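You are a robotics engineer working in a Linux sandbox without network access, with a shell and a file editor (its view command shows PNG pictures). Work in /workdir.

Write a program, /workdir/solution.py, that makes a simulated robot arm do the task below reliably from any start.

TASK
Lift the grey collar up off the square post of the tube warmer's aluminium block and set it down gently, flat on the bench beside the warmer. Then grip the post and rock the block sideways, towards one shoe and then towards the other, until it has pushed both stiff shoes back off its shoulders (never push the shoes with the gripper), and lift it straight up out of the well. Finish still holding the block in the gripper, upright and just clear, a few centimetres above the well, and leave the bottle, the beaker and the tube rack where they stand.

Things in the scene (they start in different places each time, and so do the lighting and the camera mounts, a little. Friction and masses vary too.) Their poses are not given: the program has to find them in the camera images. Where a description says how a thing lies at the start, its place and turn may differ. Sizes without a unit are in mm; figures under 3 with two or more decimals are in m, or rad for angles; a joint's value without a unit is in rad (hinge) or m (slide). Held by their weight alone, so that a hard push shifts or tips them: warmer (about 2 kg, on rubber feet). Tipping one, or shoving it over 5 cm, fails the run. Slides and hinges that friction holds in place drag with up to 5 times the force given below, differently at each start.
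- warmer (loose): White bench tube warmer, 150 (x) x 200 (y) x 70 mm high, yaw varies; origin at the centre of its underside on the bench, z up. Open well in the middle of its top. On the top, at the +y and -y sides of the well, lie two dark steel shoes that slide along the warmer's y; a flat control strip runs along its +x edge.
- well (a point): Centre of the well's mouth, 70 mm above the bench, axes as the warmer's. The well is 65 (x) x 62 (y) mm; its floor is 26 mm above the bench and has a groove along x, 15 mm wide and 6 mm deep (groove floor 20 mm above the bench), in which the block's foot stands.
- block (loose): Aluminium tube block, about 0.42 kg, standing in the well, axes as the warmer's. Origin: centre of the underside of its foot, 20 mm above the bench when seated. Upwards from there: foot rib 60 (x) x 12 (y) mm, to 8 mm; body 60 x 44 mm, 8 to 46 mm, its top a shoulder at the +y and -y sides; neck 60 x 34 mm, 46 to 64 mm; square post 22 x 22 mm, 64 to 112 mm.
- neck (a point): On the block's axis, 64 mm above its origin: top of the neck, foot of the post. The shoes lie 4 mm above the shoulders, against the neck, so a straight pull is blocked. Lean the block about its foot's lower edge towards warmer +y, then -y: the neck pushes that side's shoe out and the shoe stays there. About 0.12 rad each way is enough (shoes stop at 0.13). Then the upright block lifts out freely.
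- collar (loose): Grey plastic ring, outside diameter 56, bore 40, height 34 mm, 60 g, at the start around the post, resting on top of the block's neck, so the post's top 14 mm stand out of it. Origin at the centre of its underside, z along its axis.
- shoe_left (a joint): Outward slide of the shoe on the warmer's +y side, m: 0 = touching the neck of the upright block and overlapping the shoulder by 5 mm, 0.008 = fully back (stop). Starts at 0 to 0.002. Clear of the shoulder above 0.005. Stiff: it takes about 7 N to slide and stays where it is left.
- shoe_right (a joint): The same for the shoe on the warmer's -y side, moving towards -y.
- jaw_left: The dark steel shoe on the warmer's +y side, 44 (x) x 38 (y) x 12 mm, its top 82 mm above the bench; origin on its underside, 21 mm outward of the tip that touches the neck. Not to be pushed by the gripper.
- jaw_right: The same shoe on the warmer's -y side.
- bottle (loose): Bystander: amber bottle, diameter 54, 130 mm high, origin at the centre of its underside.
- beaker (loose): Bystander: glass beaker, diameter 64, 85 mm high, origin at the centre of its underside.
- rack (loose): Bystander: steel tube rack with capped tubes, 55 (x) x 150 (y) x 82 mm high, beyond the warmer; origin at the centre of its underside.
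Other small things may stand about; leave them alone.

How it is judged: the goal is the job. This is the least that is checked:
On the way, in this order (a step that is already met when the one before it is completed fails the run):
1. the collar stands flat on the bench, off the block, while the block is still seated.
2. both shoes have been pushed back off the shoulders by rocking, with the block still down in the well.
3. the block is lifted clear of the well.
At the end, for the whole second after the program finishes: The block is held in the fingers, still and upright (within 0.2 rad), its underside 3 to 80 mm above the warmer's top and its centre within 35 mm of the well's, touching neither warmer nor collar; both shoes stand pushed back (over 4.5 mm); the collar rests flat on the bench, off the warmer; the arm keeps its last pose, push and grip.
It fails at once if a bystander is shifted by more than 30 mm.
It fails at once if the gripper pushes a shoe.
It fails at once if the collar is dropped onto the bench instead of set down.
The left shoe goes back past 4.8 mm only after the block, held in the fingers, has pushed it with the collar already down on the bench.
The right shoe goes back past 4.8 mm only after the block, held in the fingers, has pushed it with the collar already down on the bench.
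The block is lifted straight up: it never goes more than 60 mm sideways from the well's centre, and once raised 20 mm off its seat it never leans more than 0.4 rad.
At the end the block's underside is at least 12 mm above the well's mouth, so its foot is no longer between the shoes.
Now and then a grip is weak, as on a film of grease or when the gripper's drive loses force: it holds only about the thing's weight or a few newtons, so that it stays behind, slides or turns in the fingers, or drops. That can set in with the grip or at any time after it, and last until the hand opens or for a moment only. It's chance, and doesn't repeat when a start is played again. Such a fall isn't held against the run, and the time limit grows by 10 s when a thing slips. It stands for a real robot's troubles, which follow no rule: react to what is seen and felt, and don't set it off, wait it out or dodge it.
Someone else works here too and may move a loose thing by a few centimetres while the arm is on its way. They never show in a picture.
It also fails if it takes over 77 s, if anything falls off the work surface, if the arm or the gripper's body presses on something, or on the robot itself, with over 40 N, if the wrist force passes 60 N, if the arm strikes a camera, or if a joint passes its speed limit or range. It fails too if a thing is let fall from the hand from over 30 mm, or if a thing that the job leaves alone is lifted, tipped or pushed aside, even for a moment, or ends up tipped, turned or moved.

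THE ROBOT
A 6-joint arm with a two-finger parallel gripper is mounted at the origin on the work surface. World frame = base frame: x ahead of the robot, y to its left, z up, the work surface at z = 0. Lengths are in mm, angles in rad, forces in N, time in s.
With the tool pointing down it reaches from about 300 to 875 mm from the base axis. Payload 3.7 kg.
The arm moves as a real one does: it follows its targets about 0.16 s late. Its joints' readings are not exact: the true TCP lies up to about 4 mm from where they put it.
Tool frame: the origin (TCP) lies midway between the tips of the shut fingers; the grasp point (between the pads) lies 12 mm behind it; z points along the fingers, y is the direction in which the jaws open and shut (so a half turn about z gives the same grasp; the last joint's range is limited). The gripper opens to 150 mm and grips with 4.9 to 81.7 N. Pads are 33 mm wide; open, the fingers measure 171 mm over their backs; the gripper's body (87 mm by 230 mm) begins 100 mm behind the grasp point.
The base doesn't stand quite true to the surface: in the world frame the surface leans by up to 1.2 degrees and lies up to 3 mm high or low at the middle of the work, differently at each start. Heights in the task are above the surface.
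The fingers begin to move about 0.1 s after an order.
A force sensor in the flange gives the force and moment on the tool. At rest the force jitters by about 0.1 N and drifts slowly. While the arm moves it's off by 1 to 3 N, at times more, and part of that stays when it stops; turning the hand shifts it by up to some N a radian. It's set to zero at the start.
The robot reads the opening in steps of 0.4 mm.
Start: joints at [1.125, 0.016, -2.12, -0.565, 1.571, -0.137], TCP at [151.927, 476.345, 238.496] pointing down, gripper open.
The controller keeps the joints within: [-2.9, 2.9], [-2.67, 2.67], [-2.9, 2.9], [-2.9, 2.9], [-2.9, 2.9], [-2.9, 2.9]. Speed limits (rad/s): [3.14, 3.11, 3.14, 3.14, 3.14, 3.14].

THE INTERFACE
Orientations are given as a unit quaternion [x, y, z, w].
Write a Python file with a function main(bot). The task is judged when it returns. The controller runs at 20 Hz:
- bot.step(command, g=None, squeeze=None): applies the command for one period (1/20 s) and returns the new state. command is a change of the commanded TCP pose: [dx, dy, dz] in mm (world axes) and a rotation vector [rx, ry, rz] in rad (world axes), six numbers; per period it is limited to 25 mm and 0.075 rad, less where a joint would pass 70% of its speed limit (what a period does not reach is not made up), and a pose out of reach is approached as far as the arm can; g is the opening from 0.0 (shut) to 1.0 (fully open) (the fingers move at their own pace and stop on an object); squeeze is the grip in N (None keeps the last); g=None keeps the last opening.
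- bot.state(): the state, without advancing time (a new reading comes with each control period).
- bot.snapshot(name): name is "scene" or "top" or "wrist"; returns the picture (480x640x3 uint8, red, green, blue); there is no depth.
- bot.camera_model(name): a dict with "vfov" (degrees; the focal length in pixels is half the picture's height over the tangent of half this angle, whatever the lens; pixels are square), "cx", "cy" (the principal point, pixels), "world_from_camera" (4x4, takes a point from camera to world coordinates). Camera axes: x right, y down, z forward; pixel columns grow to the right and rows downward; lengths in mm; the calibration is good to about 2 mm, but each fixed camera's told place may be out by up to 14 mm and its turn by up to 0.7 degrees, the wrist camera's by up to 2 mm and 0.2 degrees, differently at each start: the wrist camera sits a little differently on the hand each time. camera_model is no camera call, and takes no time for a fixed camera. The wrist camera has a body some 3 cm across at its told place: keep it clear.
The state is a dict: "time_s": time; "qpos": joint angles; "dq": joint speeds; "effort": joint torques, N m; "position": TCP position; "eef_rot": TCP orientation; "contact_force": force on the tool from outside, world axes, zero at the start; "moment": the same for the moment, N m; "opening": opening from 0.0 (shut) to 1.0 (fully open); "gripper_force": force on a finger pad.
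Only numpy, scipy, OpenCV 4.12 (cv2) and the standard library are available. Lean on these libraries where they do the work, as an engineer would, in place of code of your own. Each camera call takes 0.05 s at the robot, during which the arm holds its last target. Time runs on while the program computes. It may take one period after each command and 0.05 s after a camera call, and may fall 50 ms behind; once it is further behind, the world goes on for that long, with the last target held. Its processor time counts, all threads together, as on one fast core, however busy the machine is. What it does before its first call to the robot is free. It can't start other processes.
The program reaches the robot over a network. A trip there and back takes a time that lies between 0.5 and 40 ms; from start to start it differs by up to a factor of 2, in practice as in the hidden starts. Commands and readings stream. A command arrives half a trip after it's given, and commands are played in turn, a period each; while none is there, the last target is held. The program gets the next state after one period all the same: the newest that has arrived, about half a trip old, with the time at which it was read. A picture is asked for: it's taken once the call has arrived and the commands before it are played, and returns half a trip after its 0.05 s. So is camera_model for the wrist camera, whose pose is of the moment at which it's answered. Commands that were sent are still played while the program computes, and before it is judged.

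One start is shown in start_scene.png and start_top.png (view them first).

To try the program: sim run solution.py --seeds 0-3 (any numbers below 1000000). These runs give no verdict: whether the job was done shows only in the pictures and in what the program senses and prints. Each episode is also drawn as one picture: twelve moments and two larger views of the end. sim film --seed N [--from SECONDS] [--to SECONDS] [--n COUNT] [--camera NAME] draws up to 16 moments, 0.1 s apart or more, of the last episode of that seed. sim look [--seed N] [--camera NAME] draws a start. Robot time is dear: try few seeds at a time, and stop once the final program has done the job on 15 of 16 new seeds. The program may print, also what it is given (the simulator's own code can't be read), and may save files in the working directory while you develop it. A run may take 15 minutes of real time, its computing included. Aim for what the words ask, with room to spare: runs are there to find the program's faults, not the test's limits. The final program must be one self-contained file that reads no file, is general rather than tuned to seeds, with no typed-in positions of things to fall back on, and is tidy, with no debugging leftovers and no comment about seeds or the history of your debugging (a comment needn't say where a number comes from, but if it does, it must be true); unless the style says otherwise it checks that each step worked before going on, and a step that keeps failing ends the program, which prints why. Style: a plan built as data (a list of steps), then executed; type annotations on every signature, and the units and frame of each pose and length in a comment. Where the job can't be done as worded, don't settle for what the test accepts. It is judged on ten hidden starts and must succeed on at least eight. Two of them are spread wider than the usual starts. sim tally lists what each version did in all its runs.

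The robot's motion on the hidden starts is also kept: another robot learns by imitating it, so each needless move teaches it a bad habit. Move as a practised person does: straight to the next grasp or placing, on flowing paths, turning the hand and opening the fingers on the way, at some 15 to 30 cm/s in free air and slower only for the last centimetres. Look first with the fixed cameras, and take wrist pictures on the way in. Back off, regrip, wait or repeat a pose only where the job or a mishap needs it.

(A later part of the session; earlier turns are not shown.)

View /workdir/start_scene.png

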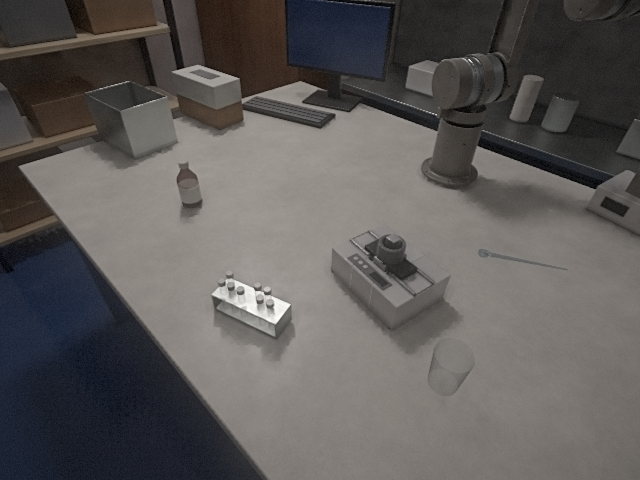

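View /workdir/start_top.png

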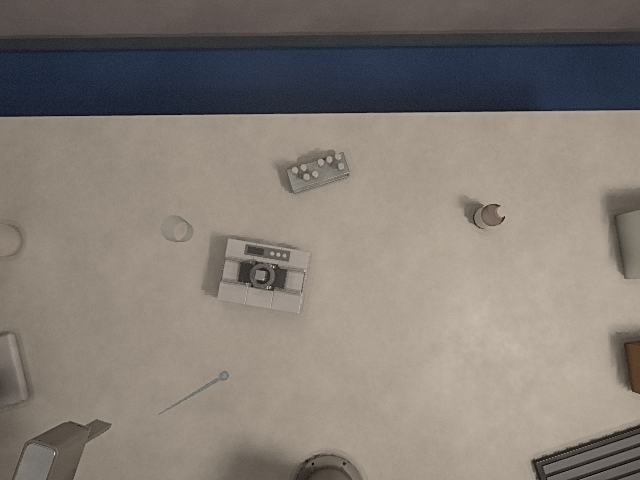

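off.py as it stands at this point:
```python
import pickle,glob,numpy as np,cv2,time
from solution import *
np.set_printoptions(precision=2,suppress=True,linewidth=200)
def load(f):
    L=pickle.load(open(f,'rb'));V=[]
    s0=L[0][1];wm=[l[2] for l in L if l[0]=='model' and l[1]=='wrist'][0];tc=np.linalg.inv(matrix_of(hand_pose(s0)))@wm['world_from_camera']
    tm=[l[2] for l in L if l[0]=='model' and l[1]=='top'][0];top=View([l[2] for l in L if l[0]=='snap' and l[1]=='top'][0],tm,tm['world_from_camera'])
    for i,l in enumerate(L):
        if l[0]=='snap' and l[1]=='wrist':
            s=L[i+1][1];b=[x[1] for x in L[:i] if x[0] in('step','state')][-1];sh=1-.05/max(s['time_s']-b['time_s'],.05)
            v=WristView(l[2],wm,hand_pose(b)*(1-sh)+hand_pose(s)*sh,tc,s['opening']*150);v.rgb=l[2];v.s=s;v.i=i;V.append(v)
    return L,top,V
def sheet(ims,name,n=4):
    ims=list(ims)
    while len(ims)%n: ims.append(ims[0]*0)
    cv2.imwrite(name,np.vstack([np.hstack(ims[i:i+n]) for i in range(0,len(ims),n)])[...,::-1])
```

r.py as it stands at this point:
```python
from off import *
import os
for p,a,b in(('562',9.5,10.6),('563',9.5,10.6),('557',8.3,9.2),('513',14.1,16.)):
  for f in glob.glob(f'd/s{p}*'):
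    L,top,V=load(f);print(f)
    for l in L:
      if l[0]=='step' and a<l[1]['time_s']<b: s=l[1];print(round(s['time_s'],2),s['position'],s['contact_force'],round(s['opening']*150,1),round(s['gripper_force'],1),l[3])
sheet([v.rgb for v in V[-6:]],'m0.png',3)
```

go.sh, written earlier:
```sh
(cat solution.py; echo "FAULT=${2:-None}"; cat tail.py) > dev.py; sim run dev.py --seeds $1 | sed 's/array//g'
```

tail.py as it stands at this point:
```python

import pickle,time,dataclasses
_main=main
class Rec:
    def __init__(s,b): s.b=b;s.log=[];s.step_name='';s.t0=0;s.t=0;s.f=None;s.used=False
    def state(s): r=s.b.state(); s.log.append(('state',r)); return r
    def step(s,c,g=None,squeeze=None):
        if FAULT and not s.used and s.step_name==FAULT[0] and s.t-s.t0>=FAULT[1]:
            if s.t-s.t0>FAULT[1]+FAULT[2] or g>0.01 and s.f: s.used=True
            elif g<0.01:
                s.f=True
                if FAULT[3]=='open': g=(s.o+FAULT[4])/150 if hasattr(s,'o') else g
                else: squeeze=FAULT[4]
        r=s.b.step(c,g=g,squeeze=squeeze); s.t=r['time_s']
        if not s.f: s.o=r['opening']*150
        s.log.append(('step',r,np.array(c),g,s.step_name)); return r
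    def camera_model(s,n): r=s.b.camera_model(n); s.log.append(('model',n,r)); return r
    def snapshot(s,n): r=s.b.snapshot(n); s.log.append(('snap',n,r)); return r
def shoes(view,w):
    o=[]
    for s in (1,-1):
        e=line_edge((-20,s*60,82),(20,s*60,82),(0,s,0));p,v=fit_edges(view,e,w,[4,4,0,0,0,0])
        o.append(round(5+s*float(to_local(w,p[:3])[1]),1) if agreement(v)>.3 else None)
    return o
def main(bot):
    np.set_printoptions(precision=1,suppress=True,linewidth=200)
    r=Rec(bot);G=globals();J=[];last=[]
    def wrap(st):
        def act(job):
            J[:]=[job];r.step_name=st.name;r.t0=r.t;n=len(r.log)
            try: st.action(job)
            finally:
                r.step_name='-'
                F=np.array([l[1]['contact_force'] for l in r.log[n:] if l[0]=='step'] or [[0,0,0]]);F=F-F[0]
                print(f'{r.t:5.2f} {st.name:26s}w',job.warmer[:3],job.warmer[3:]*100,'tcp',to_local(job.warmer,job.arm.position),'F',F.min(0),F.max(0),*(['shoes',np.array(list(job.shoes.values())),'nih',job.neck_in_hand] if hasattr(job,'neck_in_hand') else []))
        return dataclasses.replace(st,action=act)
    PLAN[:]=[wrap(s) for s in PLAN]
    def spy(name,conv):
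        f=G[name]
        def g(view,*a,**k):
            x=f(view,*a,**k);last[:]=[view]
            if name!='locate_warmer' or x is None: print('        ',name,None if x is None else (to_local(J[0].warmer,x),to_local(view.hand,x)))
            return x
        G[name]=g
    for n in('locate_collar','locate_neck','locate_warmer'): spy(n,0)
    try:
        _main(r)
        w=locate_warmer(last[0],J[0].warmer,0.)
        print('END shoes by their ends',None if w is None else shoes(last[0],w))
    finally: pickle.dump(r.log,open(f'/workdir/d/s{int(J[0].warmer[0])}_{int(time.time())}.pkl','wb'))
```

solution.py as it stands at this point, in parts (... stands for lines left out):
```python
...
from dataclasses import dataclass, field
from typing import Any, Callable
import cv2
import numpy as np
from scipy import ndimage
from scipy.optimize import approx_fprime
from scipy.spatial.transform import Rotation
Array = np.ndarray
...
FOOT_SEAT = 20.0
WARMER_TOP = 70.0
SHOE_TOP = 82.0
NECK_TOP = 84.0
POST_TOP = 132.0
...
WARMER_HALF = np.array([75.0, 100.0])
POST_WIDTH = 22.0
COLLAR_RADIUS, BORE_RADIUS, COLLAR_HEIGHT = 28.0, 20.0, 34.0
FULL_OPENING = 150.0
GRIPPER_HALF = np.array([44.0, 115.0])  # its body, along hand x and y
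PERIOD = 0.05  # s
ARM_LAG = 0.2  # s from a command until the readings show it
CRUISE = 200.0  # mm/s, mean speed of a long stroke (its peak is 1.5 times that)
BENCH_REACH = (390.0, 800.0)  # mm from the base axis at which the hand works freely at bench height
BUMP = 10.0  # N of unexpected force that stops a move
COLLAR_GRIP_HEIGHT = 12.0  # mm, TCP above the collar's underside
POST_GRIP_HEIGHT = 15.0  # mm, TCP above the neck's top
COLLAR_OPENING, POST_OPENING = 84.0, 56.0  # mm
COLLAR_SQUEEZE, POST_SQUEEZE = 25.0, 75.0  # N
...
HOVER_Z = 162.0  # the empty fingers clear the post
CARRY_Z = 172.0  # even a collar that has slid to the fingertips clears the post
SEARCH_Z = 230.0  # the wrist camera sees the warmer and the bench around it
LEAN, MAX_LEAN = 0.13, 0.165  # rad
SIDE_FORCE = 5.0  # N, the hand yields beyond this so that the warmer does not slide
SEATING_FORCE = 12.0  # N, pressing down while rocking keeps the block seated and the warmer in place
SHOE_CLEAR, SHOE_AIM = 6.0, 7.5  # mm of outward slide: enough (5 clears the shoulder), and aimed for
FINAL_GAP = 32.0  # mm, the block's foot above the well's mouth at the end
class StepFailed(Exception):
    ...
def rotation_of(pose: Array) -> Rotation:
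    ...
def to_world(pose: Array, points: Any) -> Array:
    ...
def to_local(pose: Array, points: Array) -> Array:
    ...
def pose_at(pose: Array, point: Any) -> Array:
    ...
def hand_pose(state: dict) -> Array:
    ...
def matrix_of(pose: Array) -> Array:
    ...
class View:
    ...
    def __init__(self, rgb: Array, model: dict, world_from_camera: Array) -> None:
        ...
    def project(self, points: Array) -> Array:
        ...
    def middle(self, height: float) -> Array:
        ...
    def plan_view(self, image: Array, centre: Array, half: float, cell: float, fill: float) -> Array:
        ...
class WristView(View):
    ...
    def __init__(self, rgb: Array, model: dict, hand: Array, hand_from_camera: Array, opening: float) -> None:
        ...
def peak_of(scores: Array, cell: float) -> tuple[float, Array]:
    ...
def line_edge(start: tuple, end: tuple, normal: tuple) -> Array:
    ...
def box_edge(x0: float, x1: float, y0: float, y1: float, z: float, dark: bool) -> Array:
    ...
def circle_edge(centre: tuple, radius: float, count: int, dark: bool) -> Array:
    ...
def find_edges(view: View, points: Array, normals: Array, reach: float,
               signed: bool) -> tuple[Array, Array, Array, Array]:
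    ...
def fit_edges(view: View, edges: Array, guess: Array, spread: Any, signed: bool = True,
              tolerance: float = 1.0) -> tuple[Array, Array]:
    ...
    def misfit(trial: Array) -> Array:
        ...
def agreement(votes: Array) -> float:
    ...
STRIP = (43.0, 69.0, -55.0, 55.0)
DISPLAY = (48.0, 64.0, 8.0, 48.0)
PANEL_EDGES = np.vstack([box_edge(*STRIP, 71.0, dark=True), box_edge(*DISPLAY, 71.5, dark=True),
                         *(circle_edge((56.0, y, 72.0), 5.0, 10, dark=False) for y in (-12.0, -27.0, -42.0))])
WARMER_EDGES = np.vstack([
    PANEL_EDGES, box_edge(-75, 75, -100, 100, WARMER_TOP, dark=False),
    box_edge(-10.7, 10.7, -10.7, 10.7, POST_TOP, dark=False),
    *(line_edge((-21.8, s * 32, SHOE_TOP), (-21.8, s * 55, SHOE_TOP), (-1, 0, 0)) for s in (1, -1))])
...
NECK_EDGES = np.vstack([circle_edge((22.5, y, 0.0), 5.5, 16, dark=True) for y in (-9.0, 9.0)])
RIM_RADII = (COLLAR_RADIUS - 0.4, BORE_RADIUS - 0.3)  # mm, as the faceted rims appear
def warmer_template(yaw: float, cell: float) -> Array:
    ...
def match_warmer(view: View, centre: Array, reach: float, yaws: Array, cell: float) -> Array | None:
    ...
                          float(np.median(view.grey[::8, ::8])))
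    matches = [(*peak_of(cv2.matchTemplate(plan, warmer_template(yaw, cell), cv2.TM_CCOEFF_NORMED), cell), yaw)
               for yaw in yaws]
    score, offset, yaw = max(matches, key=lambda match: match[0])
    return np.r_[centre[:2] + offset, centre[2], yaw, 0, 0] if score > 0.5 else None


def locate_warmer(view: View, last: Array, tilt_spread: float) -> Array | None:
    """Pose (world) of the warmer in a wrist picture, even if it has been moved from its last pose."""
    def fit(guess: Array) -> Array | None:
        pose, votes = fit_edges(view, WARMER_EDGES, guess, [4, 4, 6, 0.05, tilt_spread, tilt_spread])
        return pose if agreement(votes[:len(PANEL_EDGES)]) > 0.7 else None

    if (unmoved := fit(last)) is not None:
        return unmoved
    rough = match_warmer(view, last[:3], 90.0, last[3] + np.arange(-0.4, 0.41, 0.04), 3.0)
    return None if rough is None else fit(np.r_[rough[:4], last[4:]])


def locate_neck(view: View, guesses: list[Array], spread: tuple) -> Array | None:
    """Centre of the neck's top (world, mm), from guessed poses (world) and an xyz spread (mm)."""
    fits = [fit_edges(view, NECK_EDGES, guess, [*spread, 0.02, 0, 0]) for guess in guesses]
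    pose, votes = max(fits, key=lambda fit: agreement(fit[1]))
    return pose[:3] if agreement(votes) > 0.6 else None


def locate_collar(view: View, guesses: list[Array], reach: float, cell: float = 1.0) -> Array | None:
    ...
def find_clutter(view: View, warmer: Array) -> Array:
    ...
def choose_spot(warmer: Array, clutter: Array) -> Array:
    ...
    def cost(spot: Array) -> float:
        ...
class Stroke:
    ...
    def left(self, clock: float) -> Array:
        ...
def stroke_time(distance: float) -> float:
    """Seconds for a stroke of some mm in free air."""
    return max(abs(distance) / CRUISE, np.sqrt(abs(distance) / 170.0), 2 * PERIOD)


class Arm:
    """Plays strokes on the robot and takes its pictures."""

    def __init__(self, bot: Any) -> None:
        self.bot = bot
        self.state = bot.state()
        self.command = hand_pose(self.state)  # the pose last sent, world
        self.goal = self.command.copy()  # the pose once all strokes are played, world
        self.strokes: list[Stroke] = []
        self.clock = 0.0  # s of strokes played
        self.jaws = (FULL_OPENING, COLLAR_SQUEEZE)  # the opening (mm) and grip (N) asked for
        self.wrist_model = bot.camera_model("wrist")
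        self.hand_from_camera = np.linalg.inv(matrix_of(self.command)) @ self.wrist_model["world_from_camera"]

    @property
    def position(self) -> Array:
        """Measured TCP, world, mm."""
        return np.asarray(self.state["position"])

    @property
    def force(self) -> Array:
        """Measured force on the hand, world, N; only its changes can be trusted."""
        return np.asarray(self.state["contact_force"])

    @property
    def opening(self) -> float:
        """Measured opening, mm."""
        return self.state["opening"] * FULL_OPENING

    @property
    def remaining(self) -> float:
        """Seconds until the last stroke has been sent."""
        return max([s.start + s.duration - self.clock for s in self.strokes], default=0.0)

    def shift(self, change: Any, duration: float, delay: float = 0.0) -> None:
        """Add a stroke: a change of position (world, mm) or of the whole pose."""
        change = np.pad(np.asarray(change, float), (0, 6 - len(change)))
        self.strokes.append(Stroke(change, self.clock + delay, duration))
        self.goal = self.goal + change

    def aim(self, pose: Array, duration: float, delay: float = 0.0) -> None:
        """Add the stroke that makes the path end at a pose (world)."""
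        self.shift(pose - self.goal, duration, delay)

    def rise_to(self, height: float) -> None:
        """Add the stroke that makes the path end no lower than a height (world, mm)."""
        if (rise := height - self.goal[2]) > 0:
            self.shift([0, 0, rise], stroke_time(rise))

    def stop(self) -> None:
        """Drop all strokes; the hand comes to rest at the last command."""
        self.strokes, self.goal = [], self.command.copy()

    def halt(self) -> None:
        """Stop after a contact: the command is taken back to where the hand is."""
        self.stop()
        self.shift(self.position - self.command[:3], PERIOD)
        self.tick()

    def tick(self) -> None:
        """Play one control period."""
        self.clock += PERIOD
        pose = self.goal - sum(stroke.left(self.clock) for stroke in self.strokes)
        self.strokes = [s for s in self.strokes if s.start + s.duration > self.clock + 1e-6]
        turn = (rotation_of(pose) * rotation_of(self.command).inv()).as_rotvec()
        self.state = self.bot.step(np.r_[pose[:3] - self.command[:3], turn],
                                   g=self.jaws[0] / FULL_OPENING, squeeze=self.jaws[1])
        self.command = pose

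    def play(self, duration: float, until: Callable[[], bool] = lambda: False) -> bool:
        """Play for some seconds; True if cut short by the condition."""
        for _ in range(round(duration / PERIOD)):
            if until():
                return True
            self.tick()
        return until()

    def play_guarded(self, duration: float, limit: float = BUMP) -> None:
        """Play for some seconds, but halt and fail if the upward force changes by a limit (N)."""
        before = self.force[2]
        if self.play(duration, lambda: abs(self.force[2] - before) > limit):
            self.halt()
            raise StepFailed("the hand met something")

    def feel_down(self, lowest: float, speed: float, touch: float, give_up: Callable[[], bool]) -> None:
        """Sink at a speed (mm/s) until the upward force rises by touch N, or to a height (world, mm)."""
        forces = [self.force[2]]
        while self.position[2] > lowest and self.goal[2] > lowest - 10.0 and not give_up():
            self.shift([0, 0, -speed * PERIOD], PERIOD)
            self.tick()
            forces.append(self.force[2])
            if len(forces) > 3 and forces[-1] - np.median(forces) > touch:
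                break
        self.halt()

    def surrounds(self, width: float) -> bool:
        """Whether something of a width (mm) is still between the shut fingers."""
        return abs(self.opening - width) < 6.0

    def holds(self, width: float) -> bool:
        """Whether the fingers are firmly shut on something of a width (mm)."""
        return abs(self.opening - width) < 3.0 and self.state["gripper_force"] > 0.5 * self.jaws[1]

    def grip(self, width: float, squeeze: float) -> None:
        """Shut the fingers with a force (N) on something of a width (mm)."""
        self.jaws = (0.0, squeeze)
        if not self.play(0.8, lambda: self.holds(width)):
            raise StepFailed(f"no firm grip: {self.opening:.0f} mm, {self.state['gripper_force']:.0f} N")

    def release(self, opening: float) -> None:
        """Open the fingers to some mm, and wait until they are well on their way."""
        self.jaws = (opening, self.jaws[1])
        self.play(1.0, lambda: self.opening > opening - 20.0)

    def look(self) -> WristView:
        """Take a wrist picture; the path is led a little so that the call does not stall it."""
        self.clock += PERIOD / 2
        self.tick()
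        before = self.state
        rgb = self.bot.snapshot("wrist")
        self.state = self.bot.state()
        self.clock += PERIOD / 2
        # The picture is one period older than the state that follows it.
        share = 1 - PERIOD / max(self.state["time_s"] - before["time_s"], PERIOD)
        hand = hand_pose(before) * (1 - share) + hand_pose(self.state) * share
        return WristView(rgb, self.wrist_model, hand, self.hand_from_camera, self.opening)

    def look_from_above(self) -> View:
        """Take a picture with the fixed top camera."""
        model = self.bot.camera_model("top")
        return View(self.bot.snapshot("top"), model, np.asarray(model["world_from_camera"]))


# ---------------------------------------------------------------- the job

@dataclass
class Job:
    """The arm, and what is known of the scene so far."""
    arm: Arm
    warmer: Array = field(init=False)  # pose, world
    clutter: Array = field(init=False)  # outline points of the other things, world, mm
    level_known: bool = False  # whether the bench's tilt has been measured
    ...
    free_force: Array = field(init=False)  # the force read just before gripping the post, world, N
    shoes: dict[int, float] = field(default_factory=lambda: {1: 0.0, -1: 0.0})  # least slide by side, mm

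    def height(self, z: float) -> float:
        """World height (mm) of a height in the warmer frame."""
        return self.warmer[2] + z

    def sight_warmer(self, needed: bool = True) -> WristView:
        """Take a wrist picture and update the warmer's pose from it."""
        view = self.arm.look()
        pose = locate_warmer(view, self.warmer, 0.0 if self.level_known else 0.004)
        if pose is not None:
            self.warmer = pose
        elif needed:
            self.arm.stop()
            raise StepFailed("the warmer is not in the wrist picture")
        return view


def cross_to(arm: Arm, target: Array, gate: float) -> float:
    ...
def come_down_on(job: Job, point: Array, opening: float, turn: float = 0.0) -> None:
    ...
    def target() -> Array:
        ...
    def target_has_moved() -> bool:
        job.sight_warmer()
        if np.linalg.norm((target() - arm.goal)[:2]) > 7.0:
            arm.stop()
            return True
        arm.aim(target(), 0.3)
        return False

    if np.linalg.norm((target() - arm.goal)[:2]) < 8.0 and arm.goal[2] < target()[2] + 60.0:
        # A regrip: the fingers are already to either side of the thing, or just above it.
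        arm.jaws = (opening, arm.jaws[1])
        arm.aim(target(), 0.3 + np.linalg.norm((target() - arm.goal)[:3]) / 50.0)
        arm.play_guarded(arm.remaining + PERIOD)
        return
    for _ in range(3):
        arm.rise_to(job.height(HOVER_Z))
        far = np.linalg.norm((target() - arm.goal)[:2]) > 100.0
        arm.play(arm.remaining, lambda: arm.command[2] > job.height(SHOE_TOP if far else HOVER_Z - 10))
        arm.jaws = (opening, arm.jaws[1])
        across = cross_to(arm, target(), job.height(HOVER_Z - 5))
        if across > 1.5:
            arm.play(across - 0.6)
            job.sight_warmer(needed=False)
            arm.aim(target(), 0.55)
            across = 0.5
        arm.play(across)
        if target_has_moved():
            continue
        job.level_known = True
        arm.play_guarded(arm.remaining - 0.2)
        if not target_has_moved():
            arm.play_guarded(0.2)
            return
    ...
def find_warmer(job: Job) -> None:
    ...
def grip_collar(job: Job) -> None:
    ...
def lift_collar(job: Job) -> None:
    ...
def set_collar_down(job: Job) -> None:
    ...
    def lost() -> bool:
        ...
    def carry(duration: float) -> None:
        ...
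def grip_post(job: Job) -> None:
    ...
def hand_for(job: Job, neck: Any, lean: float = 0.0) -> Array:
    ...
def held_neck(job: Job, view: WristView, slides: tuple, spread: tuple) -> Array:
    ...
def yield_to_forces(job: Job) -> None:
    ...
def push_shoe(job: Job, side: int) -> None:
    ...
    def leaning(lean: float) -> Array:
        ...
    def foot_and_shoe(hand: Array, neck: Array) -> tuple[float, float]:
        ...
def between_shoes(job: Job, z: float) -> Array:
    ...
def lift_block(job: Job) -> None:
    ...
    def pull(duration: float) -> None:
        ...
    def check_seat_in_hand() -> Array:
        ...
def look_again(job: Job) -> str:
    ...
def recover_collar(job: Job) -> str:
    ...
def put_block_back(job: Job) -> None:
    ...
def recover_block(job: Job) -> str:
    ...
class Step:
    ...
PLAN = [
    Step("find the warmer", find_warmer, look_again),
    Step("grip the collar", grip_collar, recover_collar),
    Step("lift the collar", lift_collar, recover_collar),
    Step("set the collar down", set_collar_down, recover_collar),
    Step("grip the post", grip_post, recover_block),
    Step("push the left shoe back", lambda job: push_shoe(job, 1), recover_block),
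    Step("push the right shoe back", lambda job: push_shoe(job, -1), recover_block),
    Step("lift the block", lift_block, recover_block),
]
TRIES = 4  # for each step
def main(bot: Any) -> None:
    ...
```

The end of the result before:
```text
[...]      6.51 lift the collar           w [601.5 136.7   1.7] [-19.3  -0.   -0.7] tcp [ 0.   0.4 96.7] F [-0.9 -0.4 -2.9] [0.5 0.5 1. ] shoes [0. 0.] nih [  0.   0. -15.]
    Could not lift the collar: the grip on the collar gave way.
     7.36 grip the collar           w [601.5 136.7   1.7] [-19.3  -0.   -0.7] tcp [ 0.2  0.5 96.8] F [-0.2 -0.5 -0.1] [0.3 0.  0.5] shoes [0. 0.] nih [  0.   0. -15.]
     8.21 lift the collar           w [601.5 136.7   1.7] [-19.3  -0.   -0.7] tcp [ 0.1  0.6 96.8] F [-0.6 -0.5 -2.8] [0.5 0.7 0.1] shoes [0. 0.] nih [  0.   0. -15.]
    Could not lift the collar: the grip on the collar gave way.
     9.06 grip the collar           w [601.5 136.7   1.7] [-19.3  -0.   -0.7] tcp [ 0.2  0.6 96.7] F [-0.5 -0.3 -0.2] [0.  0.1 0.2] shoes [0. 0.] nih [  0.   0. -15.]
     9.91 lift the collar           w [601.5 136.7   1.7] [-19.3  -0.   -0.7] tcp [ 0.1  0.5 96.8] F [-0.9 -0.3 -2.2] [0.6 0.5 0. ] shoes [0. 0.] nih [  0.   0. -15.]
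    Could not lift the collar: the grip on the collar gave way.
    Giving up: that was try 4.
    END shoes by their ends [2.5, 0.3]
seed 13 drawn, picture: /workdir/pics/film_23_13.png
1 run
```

```bash
cd /workdir; cat > r.py <<'E'
from off import *
L,top,V=load(glob.glob('d/s597*')[0]);o=[v.rgb for v in V[-3:]]
L,top,V=load(glob.glob('d/s504*')[0]);o+=[v.rgb for v in V[:3]]
sheet(o,'m0.png',3)
E
python3 r.py
```

View /workdir/m0.png

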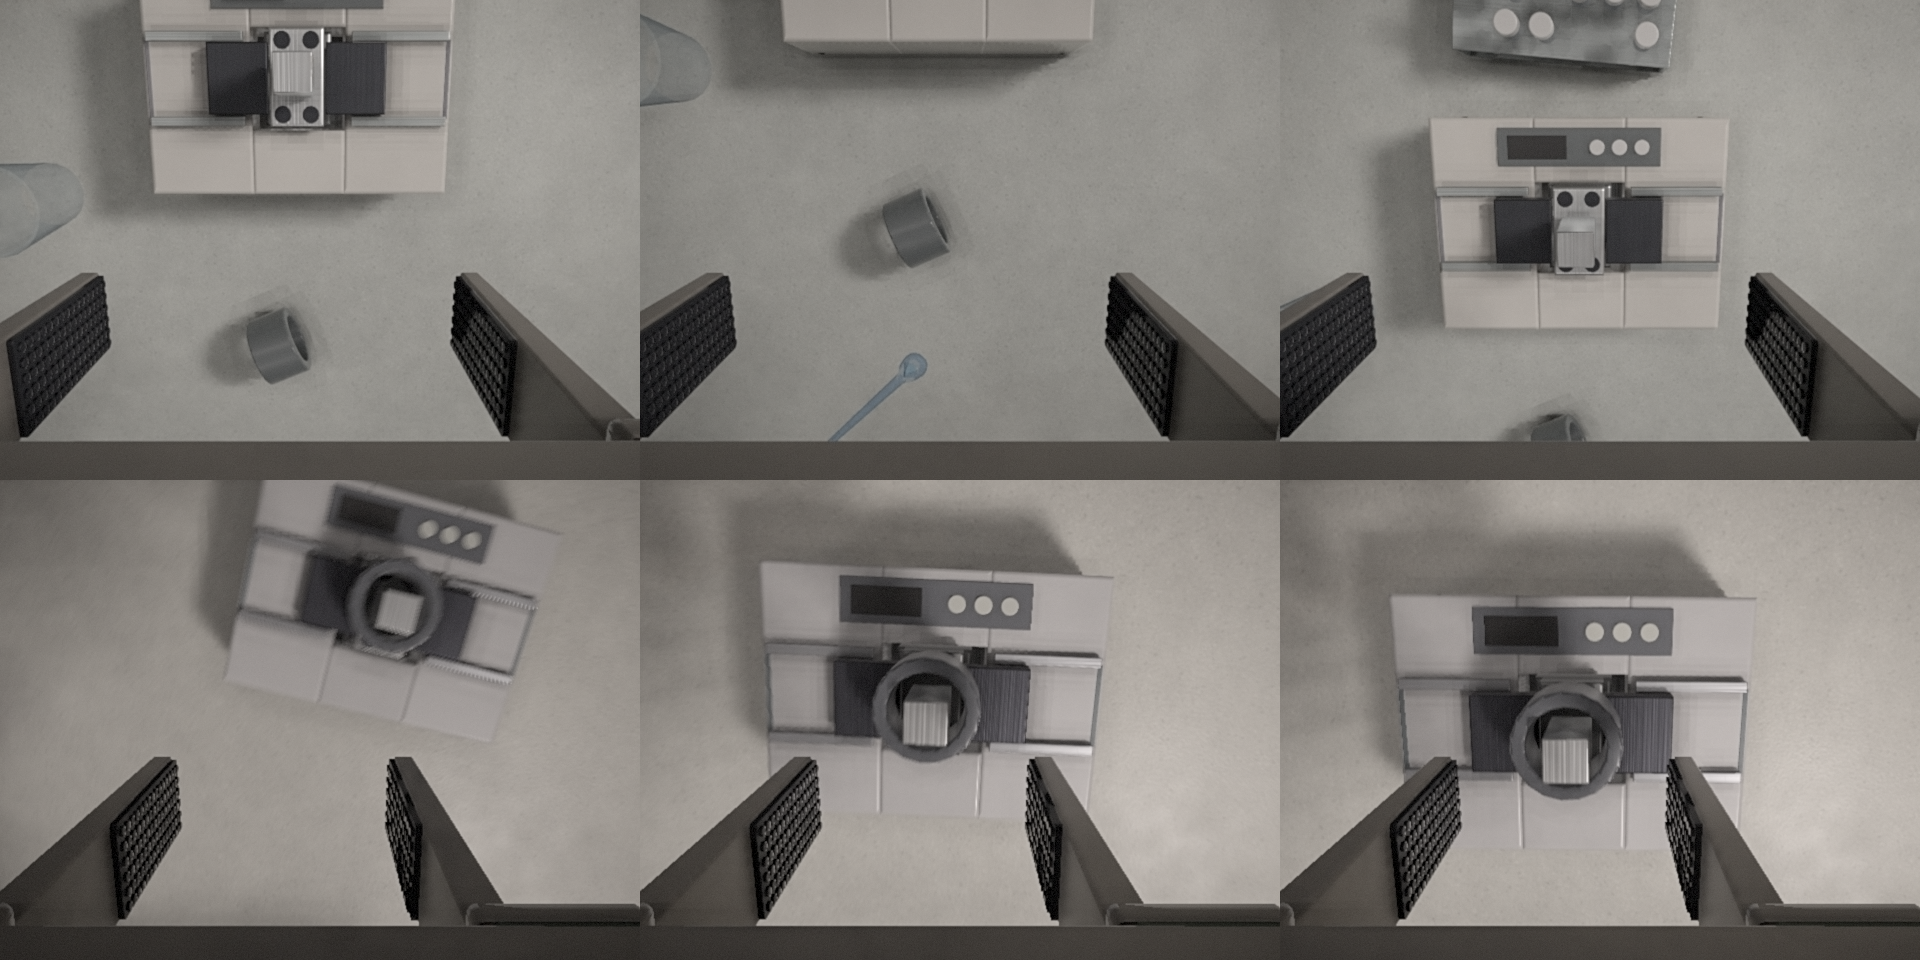

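```bash
cd /workdir; python3 - <<'E'
exec(open('ed.py').read())
between("def locate_warmer","def locate_neck",'''def locate_warmer(view: View, last: Array, bench_known: bool, rough_will_do: bool = False) -> Array | None:
    """Pose (world) of the warmer in a wrist picture, even if it has been moved from its last pose.

    Once the bench is known, the warmer's height and tilt are kept as they are.
    """
    spread = [4, 4, 0, 0.05, 0, 0] if bench_known else [4, 4, 6, 0.05, 0.004, 0.004]

    def fit(guess: Array) -> Array | None:
        pose, votes = fit_edges(view, WARMER_EDGES, guess, spread)
        return pose if agreement(votes[:len(PANEL_EDGES)]) > 0.65 else None

    if (unmoved := fit(last)) is not None:
        return unmoved
    rough = match_warmer(view, last[:3], 90.0, last[3] + np.arange(-0.4, 0.41, 0.04), 3.0)
    if rough is None:
        return None
    rough[4:] = last[4:]
    fitted = fit(rough)
    return rough if fitted is None and rough_will_do else fitted


''')
rep("level_known: bool = False  # whether the bench's tilt has been measured","bench_known: bool = False  # whether the bench's height and tilt have been measured")
between("    def sight_warmer","        if pose is not None",'''    def sight_warmer(self, needed: bool = True, blurred: bool = False) -> WristView:
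        """Take a wrist picture and update the warmer's pose from it."""
        view = self.arm.look()
        pose = locate_warmer(view, self.warmer, self.bench_known, rough_will_do=blurred)
''')
rep('''            arm.play(across - 0.6)
            job.sight_warmer(needed=False)
            arm.aim(target(), 0.55)
            across = 0.5
''','''            arm.play(across - 0.55)
            job.sight_warmer(needed=False, blurred=True)
            arm.aim(target(), 0.5)
            across = 0.45
''')
rep("        job.level_known = True\n","")
rep('''            arm.play_guarded(0.2)
''','''            job.bench_known = True
            arm.play_guarded(0.2)
''')
save()
t=open('tail.py').read()
t=t.replace("r.step_name='-'","r.step_name='-';r.used=r.used or bool(r.f)").replace("J[0].warmer,0.)","J[0].warmer,True)")
t=t.replace("if name!='locate_warmer' or x is None:","if x is None or (VERB and name!='locate_warmer'):").replace("_main=main","_main=main;VERB=bool(FAULT)")
t=t.replace("if hasattr(job,'neck_in_hand')","if 'collar' not in st.name").replace("                print(f'{r.t:5.2f}","                if st.name not in('lift the collar',) and (len(F)>1 or 'find' in st.name): print(f'{r.t:5.2f}")
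open('tail.py','w').write(t)
E
sh go.sh 14-23 | grep -v drawn
```

```text
seed 14: ran (16.52 s)
  peaks (forces smoothed over 0.04 s; joint_speed as a share of its limit): {'wrist_N': 17.08, 'joint_speed': 0.27}
  printed:
     0.00 find the warmer           w [683.1  39.9   0. ] [32.  0.  0.] tcp [-367.3  580.9  237.7] F [0 0 0] [0 0 0] shoes [0. 0.] nih [  0.   0. -15.]
     4.41 grip the collar           w [685.1  25.4   2.3] [28.6 -0.6 -0.3] tcp [ 0.7 -0.2 97.8] F [-2.1 -0.8 -2.1] [1.3 2.  2. ]
     8.06 set the collar down       w [685.1  25.4   2.3] [28.6 -0.6 -0.3] tcp [-136.7    0.4   59.5] F [-1.9 -0.7 -1. ] [ 3.1  2.4 12.2]
    10.17 grip the post             w [685.1  25.3   2.3] [28.7 -0.6 -0.3] tcp [  0.6  -0.1 100.3] F [-3.3 -3.4 -1.6] [0.  0.  0.7] shoes [0. 0.] nih [ -0.7   0.5 -16.4]
    11.27 push the left shoe back   w [685.2  25.4   2.3] [28.6 -0.6 -0.3] tcp [  1.5   9.6 100.3] F [-3.5 -4.3  0. ] [ 0.6  0.5 10.4] shoes [7.4 0. ] nih [ -0.7   0.5 -16.4]
    12.87 push the right shoe back  w [685.1  25.3   2.3] [28.6 -0.6 -0.3] tcp [  3.1 -10.3 100.6] F [-0.9 -1.  -2. ] [4.1 9.7 4.7] shoes [7.4 6.7] nih [ -0.7   0.5 -16.4]
    15.18 lift the block            w [685.1  25.3   2.3] [28.6 -0.6 -0.3] tcp [  0.9   0.3 182.7] F [ -1.4  -4.4 -19.2] [6.3 0.9 3.5] shoes [7.4 6.7] nih [ -1.2   0.7 -18.8]
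    Done: the collar is on the bench and the block is held above the well.
    END shoes by their ends [7.2, 6.9]
seed 15: ran (16.42 s, 0.1 s of it while the program computed)
  peaks (forces smoothed over 0.04 s; joint_speed as a share of its limit): {'wrist_N': 16.89, 'joint_speed': 0.51}
  printed:
     0.00 find the warmer           w [511.9 122.4   0. ] [-34.   0.   0.] tcp [-457.5  213.1  237.9] F [0 0 0] [0 0 0] shoes [0. 0.] nih [  0.   0. -15.]
     3.56 grip the collar           w [514.2 119.2  -2. ] [-36.5   1.2  -0.8] tcp [ 0.8  0.5 97.8] F [-1.2 -4.3 -1.1] [3.  1.8 2.9]
             locate_collar None
     7.11 set the collar down       w [514.2 119.2  -2. ] [-36.5   1.2  -0.8] tcp [-137.7    1.2   59.3] F [-3.3 -0.8 -1.9] [ 1.6  1.7 16.1]
    Could not set the collar down: the collar is not seen flat on the bench.
             locate_warmer None
    10.07 grip the post             w [514.1 119.5  -2. ] [-36.9   1.2  -0.8] tcp [  1.2  -0.9 100.1] F [-3.7 -5.4 -1.3] [1.3 0.9 7.6] shoes [0. 0.] nih [ -1.    2.9 -16.1]
    11.17 push the left shoe back   w [514.  119.5  -2. ] [-37.1   1.2  -0.8] tcp [  2.5   6.5 100.2] F [-2.9 -3.2 -2. ] [1.9 1.4 4.6] shoes [7.1 0. ] nih [ -1.    2.9 -16.1]
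    12.72 push the right shoe back  w [514.5 119.8  -2. ] [-36.9   1.2  -0.8] tcp [  1.7 -13.3 100.2] F [ -0.5  -0.5 -10.1] [ 9.5 11.6  2.7] shoes [7.1 7.4] nih [ -1.    2.9 -16.1]
    15.03 lift the block            w [514.5 119.8  -2. ] [-36.9   1.2  -0.8] tcp [  1.1  -2.7 182.3] F [ -0.2  -5.6 -18.1] [3.6 0.  5. ] shoes [7.1 7.4] nih [ -0.9   2.9 -16. ]
    Done: the collar is on the bench and the block is held above the well.
    END shoes by their ends [7.8, 8.0]
seed 16: ran (15.87 s)
  peaks (forces smoothed over 0.04 s; joint_speed as a share of its limit): {'wrist_N': 17.53, 'joint_speed': 0.37}
  printed:
     0.00 find the warmer           w [448.   30.2   0. ] [-10.   0.   0.] tcp [-339.3  413.9  237.8] F [0 0 0] [0 0 0] shoes [0. 0.] nih [  0.   0. -15.]
     3.66 grip the collar           w [454.9  39.1   5.3] [-12.5  -0.4   1.1] tcp [ 0.6  0.1 97.5] F [-4.6 -1.1 -1.5] [0.5 3.3 1.2]
     7.31 set the collar down       w [454.9  39.1   5.3] [-12.5  -0.4   1.1] tcp [  -0.8 -174.3   59.7] F [-2.7 -2.4 -2.3] [ 2.3  1.6 14.8]
     9.51 grip the post             w [455.   39.1   5.3] [-12.5  -0.4   1.1] tcp [  0.6  -0.1 100.4] F [-1.3 -3.1 -1.3] [1.9 1.8 2.5] shoes [0. 0.] nih [ -0.6   0.9 -16.4]
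    10.61 push the left shoe back   w [455.   39.4   5.3] [-12.5  -0.4   1.1] tcp [  1.6   8.7 100.4] F [-4.  -4.4  0. ] [0.  0.  8.7] shoes [7. 0.] nih [ -0.6   0.9 -16.4]
    12.22 push the right shoe back  w [455.   38.7   5.3] [-12.4  -0.4   1.1] tcp [  2.7 -10.3 100.6] F [-1.3 -0.3 -3.3] [6.  9.3 3.3] shoes [7.  6.1] nih [ -0.6   0.9 -16.4]
    14.52 lift the block            w [455.   38.7   5.3] [-12.4  -0.4   1.1] tcp [  0.7   0.1 182.8] F [  0.   -5.2 -18.4] [4.4 0.  0.3] shoes [7.  6.1] nih [ -1.3   1.4 -19.5]
    Done: the collar is on the bench and the block is held above the well.
    END shoes by their ends [7.1, 6.5]
seed 17: ran (15.88 s, 0.07 s of it while the program computed)
  peaks (forces smoothed over 0.04 s; joint_speed as a share of its limit): {'wrist_N': 19.72, 'joint_speed': 0.45}
  printed:
     0.00 find the warmer           w [534.9  45.9   0. ] [-10.   0.   0.] tcp [-424.2  389.6  237.7] F [0 0 0] [0 0 0] shoes [0. 0.] nih [  0.   0. -15.]
     3.86 grip the collar           w [551.4  35.9   2.4] [-11.    1.5  -1.3] tcp [ 0.8  0.2 97.8] F [-0.7 -3.  -0.9] [3.9 1.2 2.4]
     7.41 set the collar down       w [551.4  35.9   2.4] [-11.    1.5  -1.3] tcp [-136.7    1.7   60. ] F [-4.8 -1.2 -0.3] [ 2.5  1.3 20.6]
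     9.51 grip the post             w [551.5  36.    2.4] [-11.2   1.5  -1.3] tcp [  0.5   0.6 100.4] F [-2.4 -2.7 -1.4] [0.8 0.  2.6] shoes [0. 0.] nih [ -0.6   1.  -16.5]
    10.62 push the left shoe back   w [551.4  36.1   2.4] [-11.1   1.5  -1.3] tcp [  2.2   8.6 100.4] F [-2.4 -4.2  0. ] [0.8 1.4 8.7] shoes [7.1 0. ] nih [ -0.6   1.  -16.5]
    12.17 push the right shoe back  w [551.6  35.9   2.4] [-11.1   1.5  -1.3] tcp [  2.7 -11.1 100.6] F [-0.6 -0.7 -2.3] [ 6.2 10.   2.4] shoes [7.1 6.7] nih [ -0.6   1.  -16.5]
    14.47 lift the block            w [551.6  35.9   2.4] [-11.1   1.5  -1.3] tcp [  0.6  -0.3 182.8] F [  0.   -6.7 -18.9] [4.2 0.1 0. ] shoes [7.1 6.7] nih [ -1.2   1.2 -19. ]
    Done: the collar is on the bench and the block is held above the well.
    END shoes by their ends [7.7, 7.3]
seed 18: ran (15.57 s)
  peaks (forces smoothed over 0.04 s; joint_speed as a share of its limit): {'wrist_N': 18.79, 'joint_speed': 0.43}
  printed:
     0.00 find the warmer           w [515.8 149.9   0. ] [-34.   0.   0.] tcp [-452.   185.9  237.8] F [0 0 0] [0 0 0] shoes [0. 0.] nih [  0.   0. -15.]
     3.51 grip the collar           w [514.  144.3   2.3] [-34.    0.9  -1.9] tcp [ 0.5  0.5 97.4] F [-1.9 -0.7 -1.6] [4.7 2.6 2.6]
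     7.11 set the collar down       w [514.  144.3   2.3] [-34.    0.9  -1.9] tcp [-137.2    1.2   58.7] F [-4.7 -2.4 -1.4] [ 1.3  0.1 16.7]
     9.21 grip the post             w [514.  144.4   2.3] [-34.2   0.9  -1.9] tcp [  0.7  -0.2 100.4] F [-3.2 -4.3 -2.7] [2.3 1.1 7. ] shoes [0. 0.] nih [ -0.4   0.6 -16.5]
    10.31 push the left shoe back   w [513.9 144.6   2.3] [-34.3   0.9  -1.9] tcp [  2.3   9.  100.5] F [-3.8 -3.9 -0.3] [0.  0.5 5.9] shoes [7. 0.] nih [ -0.4   0.6 -16.5]
    11.91 push the right shoe back  w [514.2 144.5   2.3] [-34.5   0.9  -1.9] tcp [  1.8 -10.8 100.6] F [ -1.4   0.  -10.8] [10.4 10.6  4.7] shoes [7.  7.1] nih [ -0.4   0.6 -16.5]
    14.22 lift the block            w [514.2 144.5   2.3] [-34.5   0.9  -1.9] tcp [  0.6  -0.1 182.7] F [ -2.5  -4.8 -17.6] [2.6 0.6 7.2] shoes [7.  7.1] nih [ -0.8   0.8 -18. ]
    Done: the collar is on the bench and the block is held above the well.
    END shoes by their ends [7.1, 7.4]
seed 19: ran (15.97 s)
  peaks (forces smoothed over 0.04 s; joint_speed as a share of its limit): {'wrist_N': 19.76, 'joint_speed': 0.46}
  printed:
     0.00 find the warmer           w [459.5  34.9   0. ] [-34.   0.   0.] tcp [-437.3  313.1  237.8] F [0 0 0] [0 0 0] shoes [0. 0.] nih [  0.   0. -15.]
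     3.76 grip the collar           w [450.4  23.5  -2.1] [-35.6   1.3  -1. ] tcp [ 0.6  0.5 97.6] F [-2.1 -2.4 -2.6] [2.2 2.2 2.8]
     7.46 set the collar down       w [450.4  23.5  -2.1] [-35.6   1.3  -1. ] tcp [  -0.4 -173.5   59.2] F [-4.3 -0.8 -2.5] [ 0.8  2.7 19.7]
     9.66 grip the post             w [450.6  23.7  -2.1] [-35.8   1.3  -1. ] tcp [  0.6  -0.5 100.4] F [-2.3 -3.5 -0.7] [1.4 1.  4.9] shoes [0. 0.] nih [ -0.7   1.9 -16.4]
    10.76 push the left shoe back   w [450.4  23.6  -2.1] [-35.7   1.3  -1. ] tcp [  2.    7.8 100.4] F [-3.5 -2.7  0. ] [0.  1.2 7.7] shoes [7.4 0. ] nih [ -0.7   1.9 -16.4]
    12.31 push the right shoe back  w [450.6  23.7  -2.1] [-35.5   1.3  -1. ] tcp [  1.7 -12.1 100.5] F [ -0.8  -0.2 -12.3] [11.5 11.4  3. ] shoes [7.4 7.1] nih [ -0.7   1.9 -16.4]
    14.62 lift the block            w [450.6  23.7  -2.1] [-35.5   1.3  -1. ] tcp [  0.5  -1.3 182.7] F [  0.   -7.  -21.4] [5.3 0.1 1.8] shoes [7.4 7.1] nih [ -0.6   2.  -16.3]
    Done: the collar is on the bench and the block is held above the well.
    END shoes by their ends [7.8, 7.3]
seed 20: ran (16.12 s)
  peaks (forces smoothed over 0.04 s; joint_speed as a share of its limit): {'wrist_N': 19.0, 'joint_speed': 0.32}
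  printed:
     0.00 find the warmer           w [439.5 -46.    0. ] [2. 0. 0.] tcp [-277.3  527.5  237.8] F [0 0 0] [0 0 0] shoes [0. 0.] nih [  0.   0. -15.]
     3.96 grip the collar           w [443.4 -38.7   1.5] [ 1.6 -0.7 -0.8] tcp [ 0.6 -0.1 97.8] F [-0.9 -2.9 -1.9] [6.5 2.2 2.2]
     7.56 set the collar down       w [443.4 -38.7   1.5] [ 1.6 -0.7 -0.8] tcp [   0.1 -174.3   60.7] F [-4.3 -3.6 -2.2] [ 0.5  0.  11.7]
     9.76 grip the post             w [443.5 -38.9   1.5] [ 1.9 -0.7 -0.8] tcp [  0.7   0.5 100.5] F [-2.4 -1.1 -0.9] [0. 3. 3.] shoes [0. 0.] nih [ -0.6   0.7 -16.5]
    10.86 push the left shoe back   w [443.6 -38.6   1.5] [ 1.8 -0.7 -0.8] tcp [  1.9   9.1 100.4] F [-3.8 -4.5 -0.3] [1.2 0.7 7.9] shoes [7.3 0. ] nih [ -0.6   0.7 -16.5]
    12.47 push the right shoe back  w [443.4 -39.1   1.5] [ 1.7 -0.7 -0.8] tcp [  2.9 -10.3 100.7] F [-1.2  0.  -0.5] [ 4.9 10.5  6.1] shoes [7.3 6.4] nih [ -0.6   0.7 -16.5]
    14.77 lift the block            w [443.4 -39.1   1.5] [ 1.7 -0.7 -0.8] tcp [  0.7   0.2 182.8] F [  0.   -6.  -19.2] [2.7 0.  0. ] shoes [7.3 6.4] nih [ -1.3   1.  -19.6]
    Done: the collar is on the bench and the block is held above the well.
    END shoes by their ends [7.1, 7.0]
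seed 21: ran (16.64 s, 0.07 s of it while the program computed)
  peaks (forces smoothed over 0.04 s; joint_speed as a share of its limit): {'wrist_N': 19.43, 'joint_speed': 0.52}
  printed:
     0.00 find the warmer           w [516.4  93.4   0. ] [-34.   0.   0.] tcp [-471.4  239.3  238.3] F [0 0 0] [0 0 0] shoes [0. 0.] nih [  0.   0. -15.]
     3.71 grip the collar           w [505.4  78.    3.2] [-32.8  -1.7   1.7] tcp [ 0.6  0.3 97.1] F [-1.7 -2.8 -2.1] [1.8 2.2 2.3]
             locate_collar None
     7.26 set the collar down       w [505.4  78.    3.2] [-32.8  -1.7   1.7] tcp [-138.2   -0.9   57.9] F [-4.4 -0.9 -2.2] [ 1.8  2.2 18.8]
    Could not set the collar down: the collar is not seen flat on the bench.
             locate_warmer None
    10.28 grip the post             w [505.3  78.1   3.2] [-32.9  -1.7   1.7] tcp [ 0.5  0.1 99.5] F [-1.4 -1.6 -1.3] [1.5 1.7 1.3] shoes [0. 0.] nih [ -0.5   0.9 -15.5]
    11.38 push the left shoe back   w [505.2  78.    3.2] [-32.8  -1.7   1.7] tcp [ 2.   8.7 99.7] F [-5.4 -5.4  0. ] [0.  1.1 9.7] shoes [7.3 0. ] nih [ -0.5   0.9 -15.5]
    12.98 push the right shoe back  w [505.3  77.9   3.2] [-32.4  -1.7   1.7] tcp [  1.9 -11.1  99.7] F [-1.3 -0.5 -5.4] [ 9.4 11.9  4.7] shoes [7.3 7. ] nih [ -0.5   0.9 -15.5]
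    15.29 lift the block            w [505.3  77.9   3.2] [-32.4  -1.7   1.7] tcp [  0.4  -0.7 180.9] F [ -4.1  -6.8 -12. ] [0.  0.2 6.7] shoes [7.3 7. ] nih [ -0.9   1.1 -17.2]
    Done: the collar is on the bench and the block is held above the well.
    END shoes by their ends [7.7, 11.6]
seed 22: ran (16.27 s)
  peaks (forces smoothed over 0.04 s; joint_speed as a share of its limit): {'wrist_N': 20.59, 'joint_speed': 0.39}
  printed:
     0.00 find the warmer           w [552.7 -96.7   0. ] [8. 0. 0.] tcp [-354.   602.7  237.8] F [0 0 0] [0 0 0] shoes [0. 0.] nih [  0.   0. -15.]
     4.56 grip the collar           w [558.8 -95.1  -1.2] [12.5 -0.8  0.3] tcp [ 0.4 -0.1 97.1] F [-1.8 -0.4 -2.2] [2.3 3.6 1. ]
     7.81 set the collar down       w [558.8 -95.1  -1.2] [12.5 -0.8  0.3] tcp [-137.3    0.7   63.1] F [-3.2 -0.6 -1. ] [ 2.7  2.2 16.8]
     9.91 grip the post             w [558.9 -95.3  -1.2] [12.6 -0.8  0.3] tcp [  0.5   0.3 100.4] F [-2.7 -0.6 -0.8] [0.9 2.2 3. ] shoes [0. 0.] nih [ -0.6   0.8 -16.4]
    11.01 push the left shoe back   w [558.9 -95.3  -1.2] [12.3 -0.8  0.3] tcp [  1.6   9.4 100.5] F [-3.  -6.8 -0.6] [2.  0.  8.5] shoes [7.5 0. ] nih [ -0.6   0.8 -16.4]
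    12.61 push the right shoe back  w [558.7 -95.   -1.2] [12.6 -0.8  0.3] tcp [  2.8 -11.  100.6] F [-2.1 -0.4 -7.9] [ 5.4 11.8  6.9] shoes [7.5 7. ] nih [ -0.6   0.8 -16.4]
    14.92 lift the block            w [558.7 -95.   -1.2] [12.6 -0.8  0.3] tcp [  0.7  -0.1 182.6] F [ -1.   -6.5 -16.9] [4.2 0.3 0. ] shoes [7.5 7. ] nih [ -0.9   0.8 -17.8]
    Done: the collar is on the bench and the block is held above the well.
    END shoes by their ends [7.9, 7.8]
seed 23: ran (16.27 s)
  peaks (forces smoothed over 0.04 s; joint_speed as a share of its limit): {'wrist_N': 17.11, 'joint_speed': 0.23}
  printed:
     0.00 find the warmer           w [652.9 133.1   0. ] [-34.   0.   0.] tcp [-586.8  156.   237.9] F [0 0 0] [0 0 0] shoes [0. 0.] nih [  0.   0. -15.]
     4.06 grip the collar           w [653.6 139.5   3.9] [-31.2  -0.7  -0.6] tcp [ 0.2  0.5 97.1] F [-4.6 -7.  -1.4] [0.7 0.8 2.2]
     7.71 set the collar down       w [653.6 139.5   3.9] [-31.2  -0.7  -0.6] tcp [   0.6 -174.4   60.2] F [-2.4 -1.8 -1.7] [ 1.9  1.6 12.6]
     9.91 grip the post             w [653.6 139.4   3.9] [-31.   -0.7  -0.6] tcp [  0.9  -0.1 100.4] F [-3.  -5.3 -1.5] [1.6 0.3 6.3] shoes [0. 0.] nih [ -0.4   0.6 -16.4]
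    11.01 push the left shoe back   w [653.5 139.7   3.9] [-31.4  -0.7  -0.6] tcp [  2.2   8.9 100.4] F [-4.5 -3.1  0. ] [0.  0.7 6.6] shoes [7.1 0. ] nih [ -0.4   0.6 -16.4]
    12.61 push the right shoe back  w [653.7 139.4   3.9] [-31.1  -0.7  -0.6] tcp [  2.2 -10.5 100.6] F [-2.3 -0.7 -2.1] [7.3 8.  6.1] shoes [7.1 6.6] nih [ -0.4   0.6 -16.4]
    14.92 lift the block            w [653.7 139.4   3.9] [-31.1  -0.7  -0.6] tcp [  0.9   0.1 182.7] F [ -1.   -3.6 -17.4] [1.4 0.8 1.2] shoes [7.1 6.6] nih [ -1.1   1.  -19.3]
    Done: the collar is on the bench and the block is held above the well.
    END shoes by their ends [6.9, 7.3]
10 run
```

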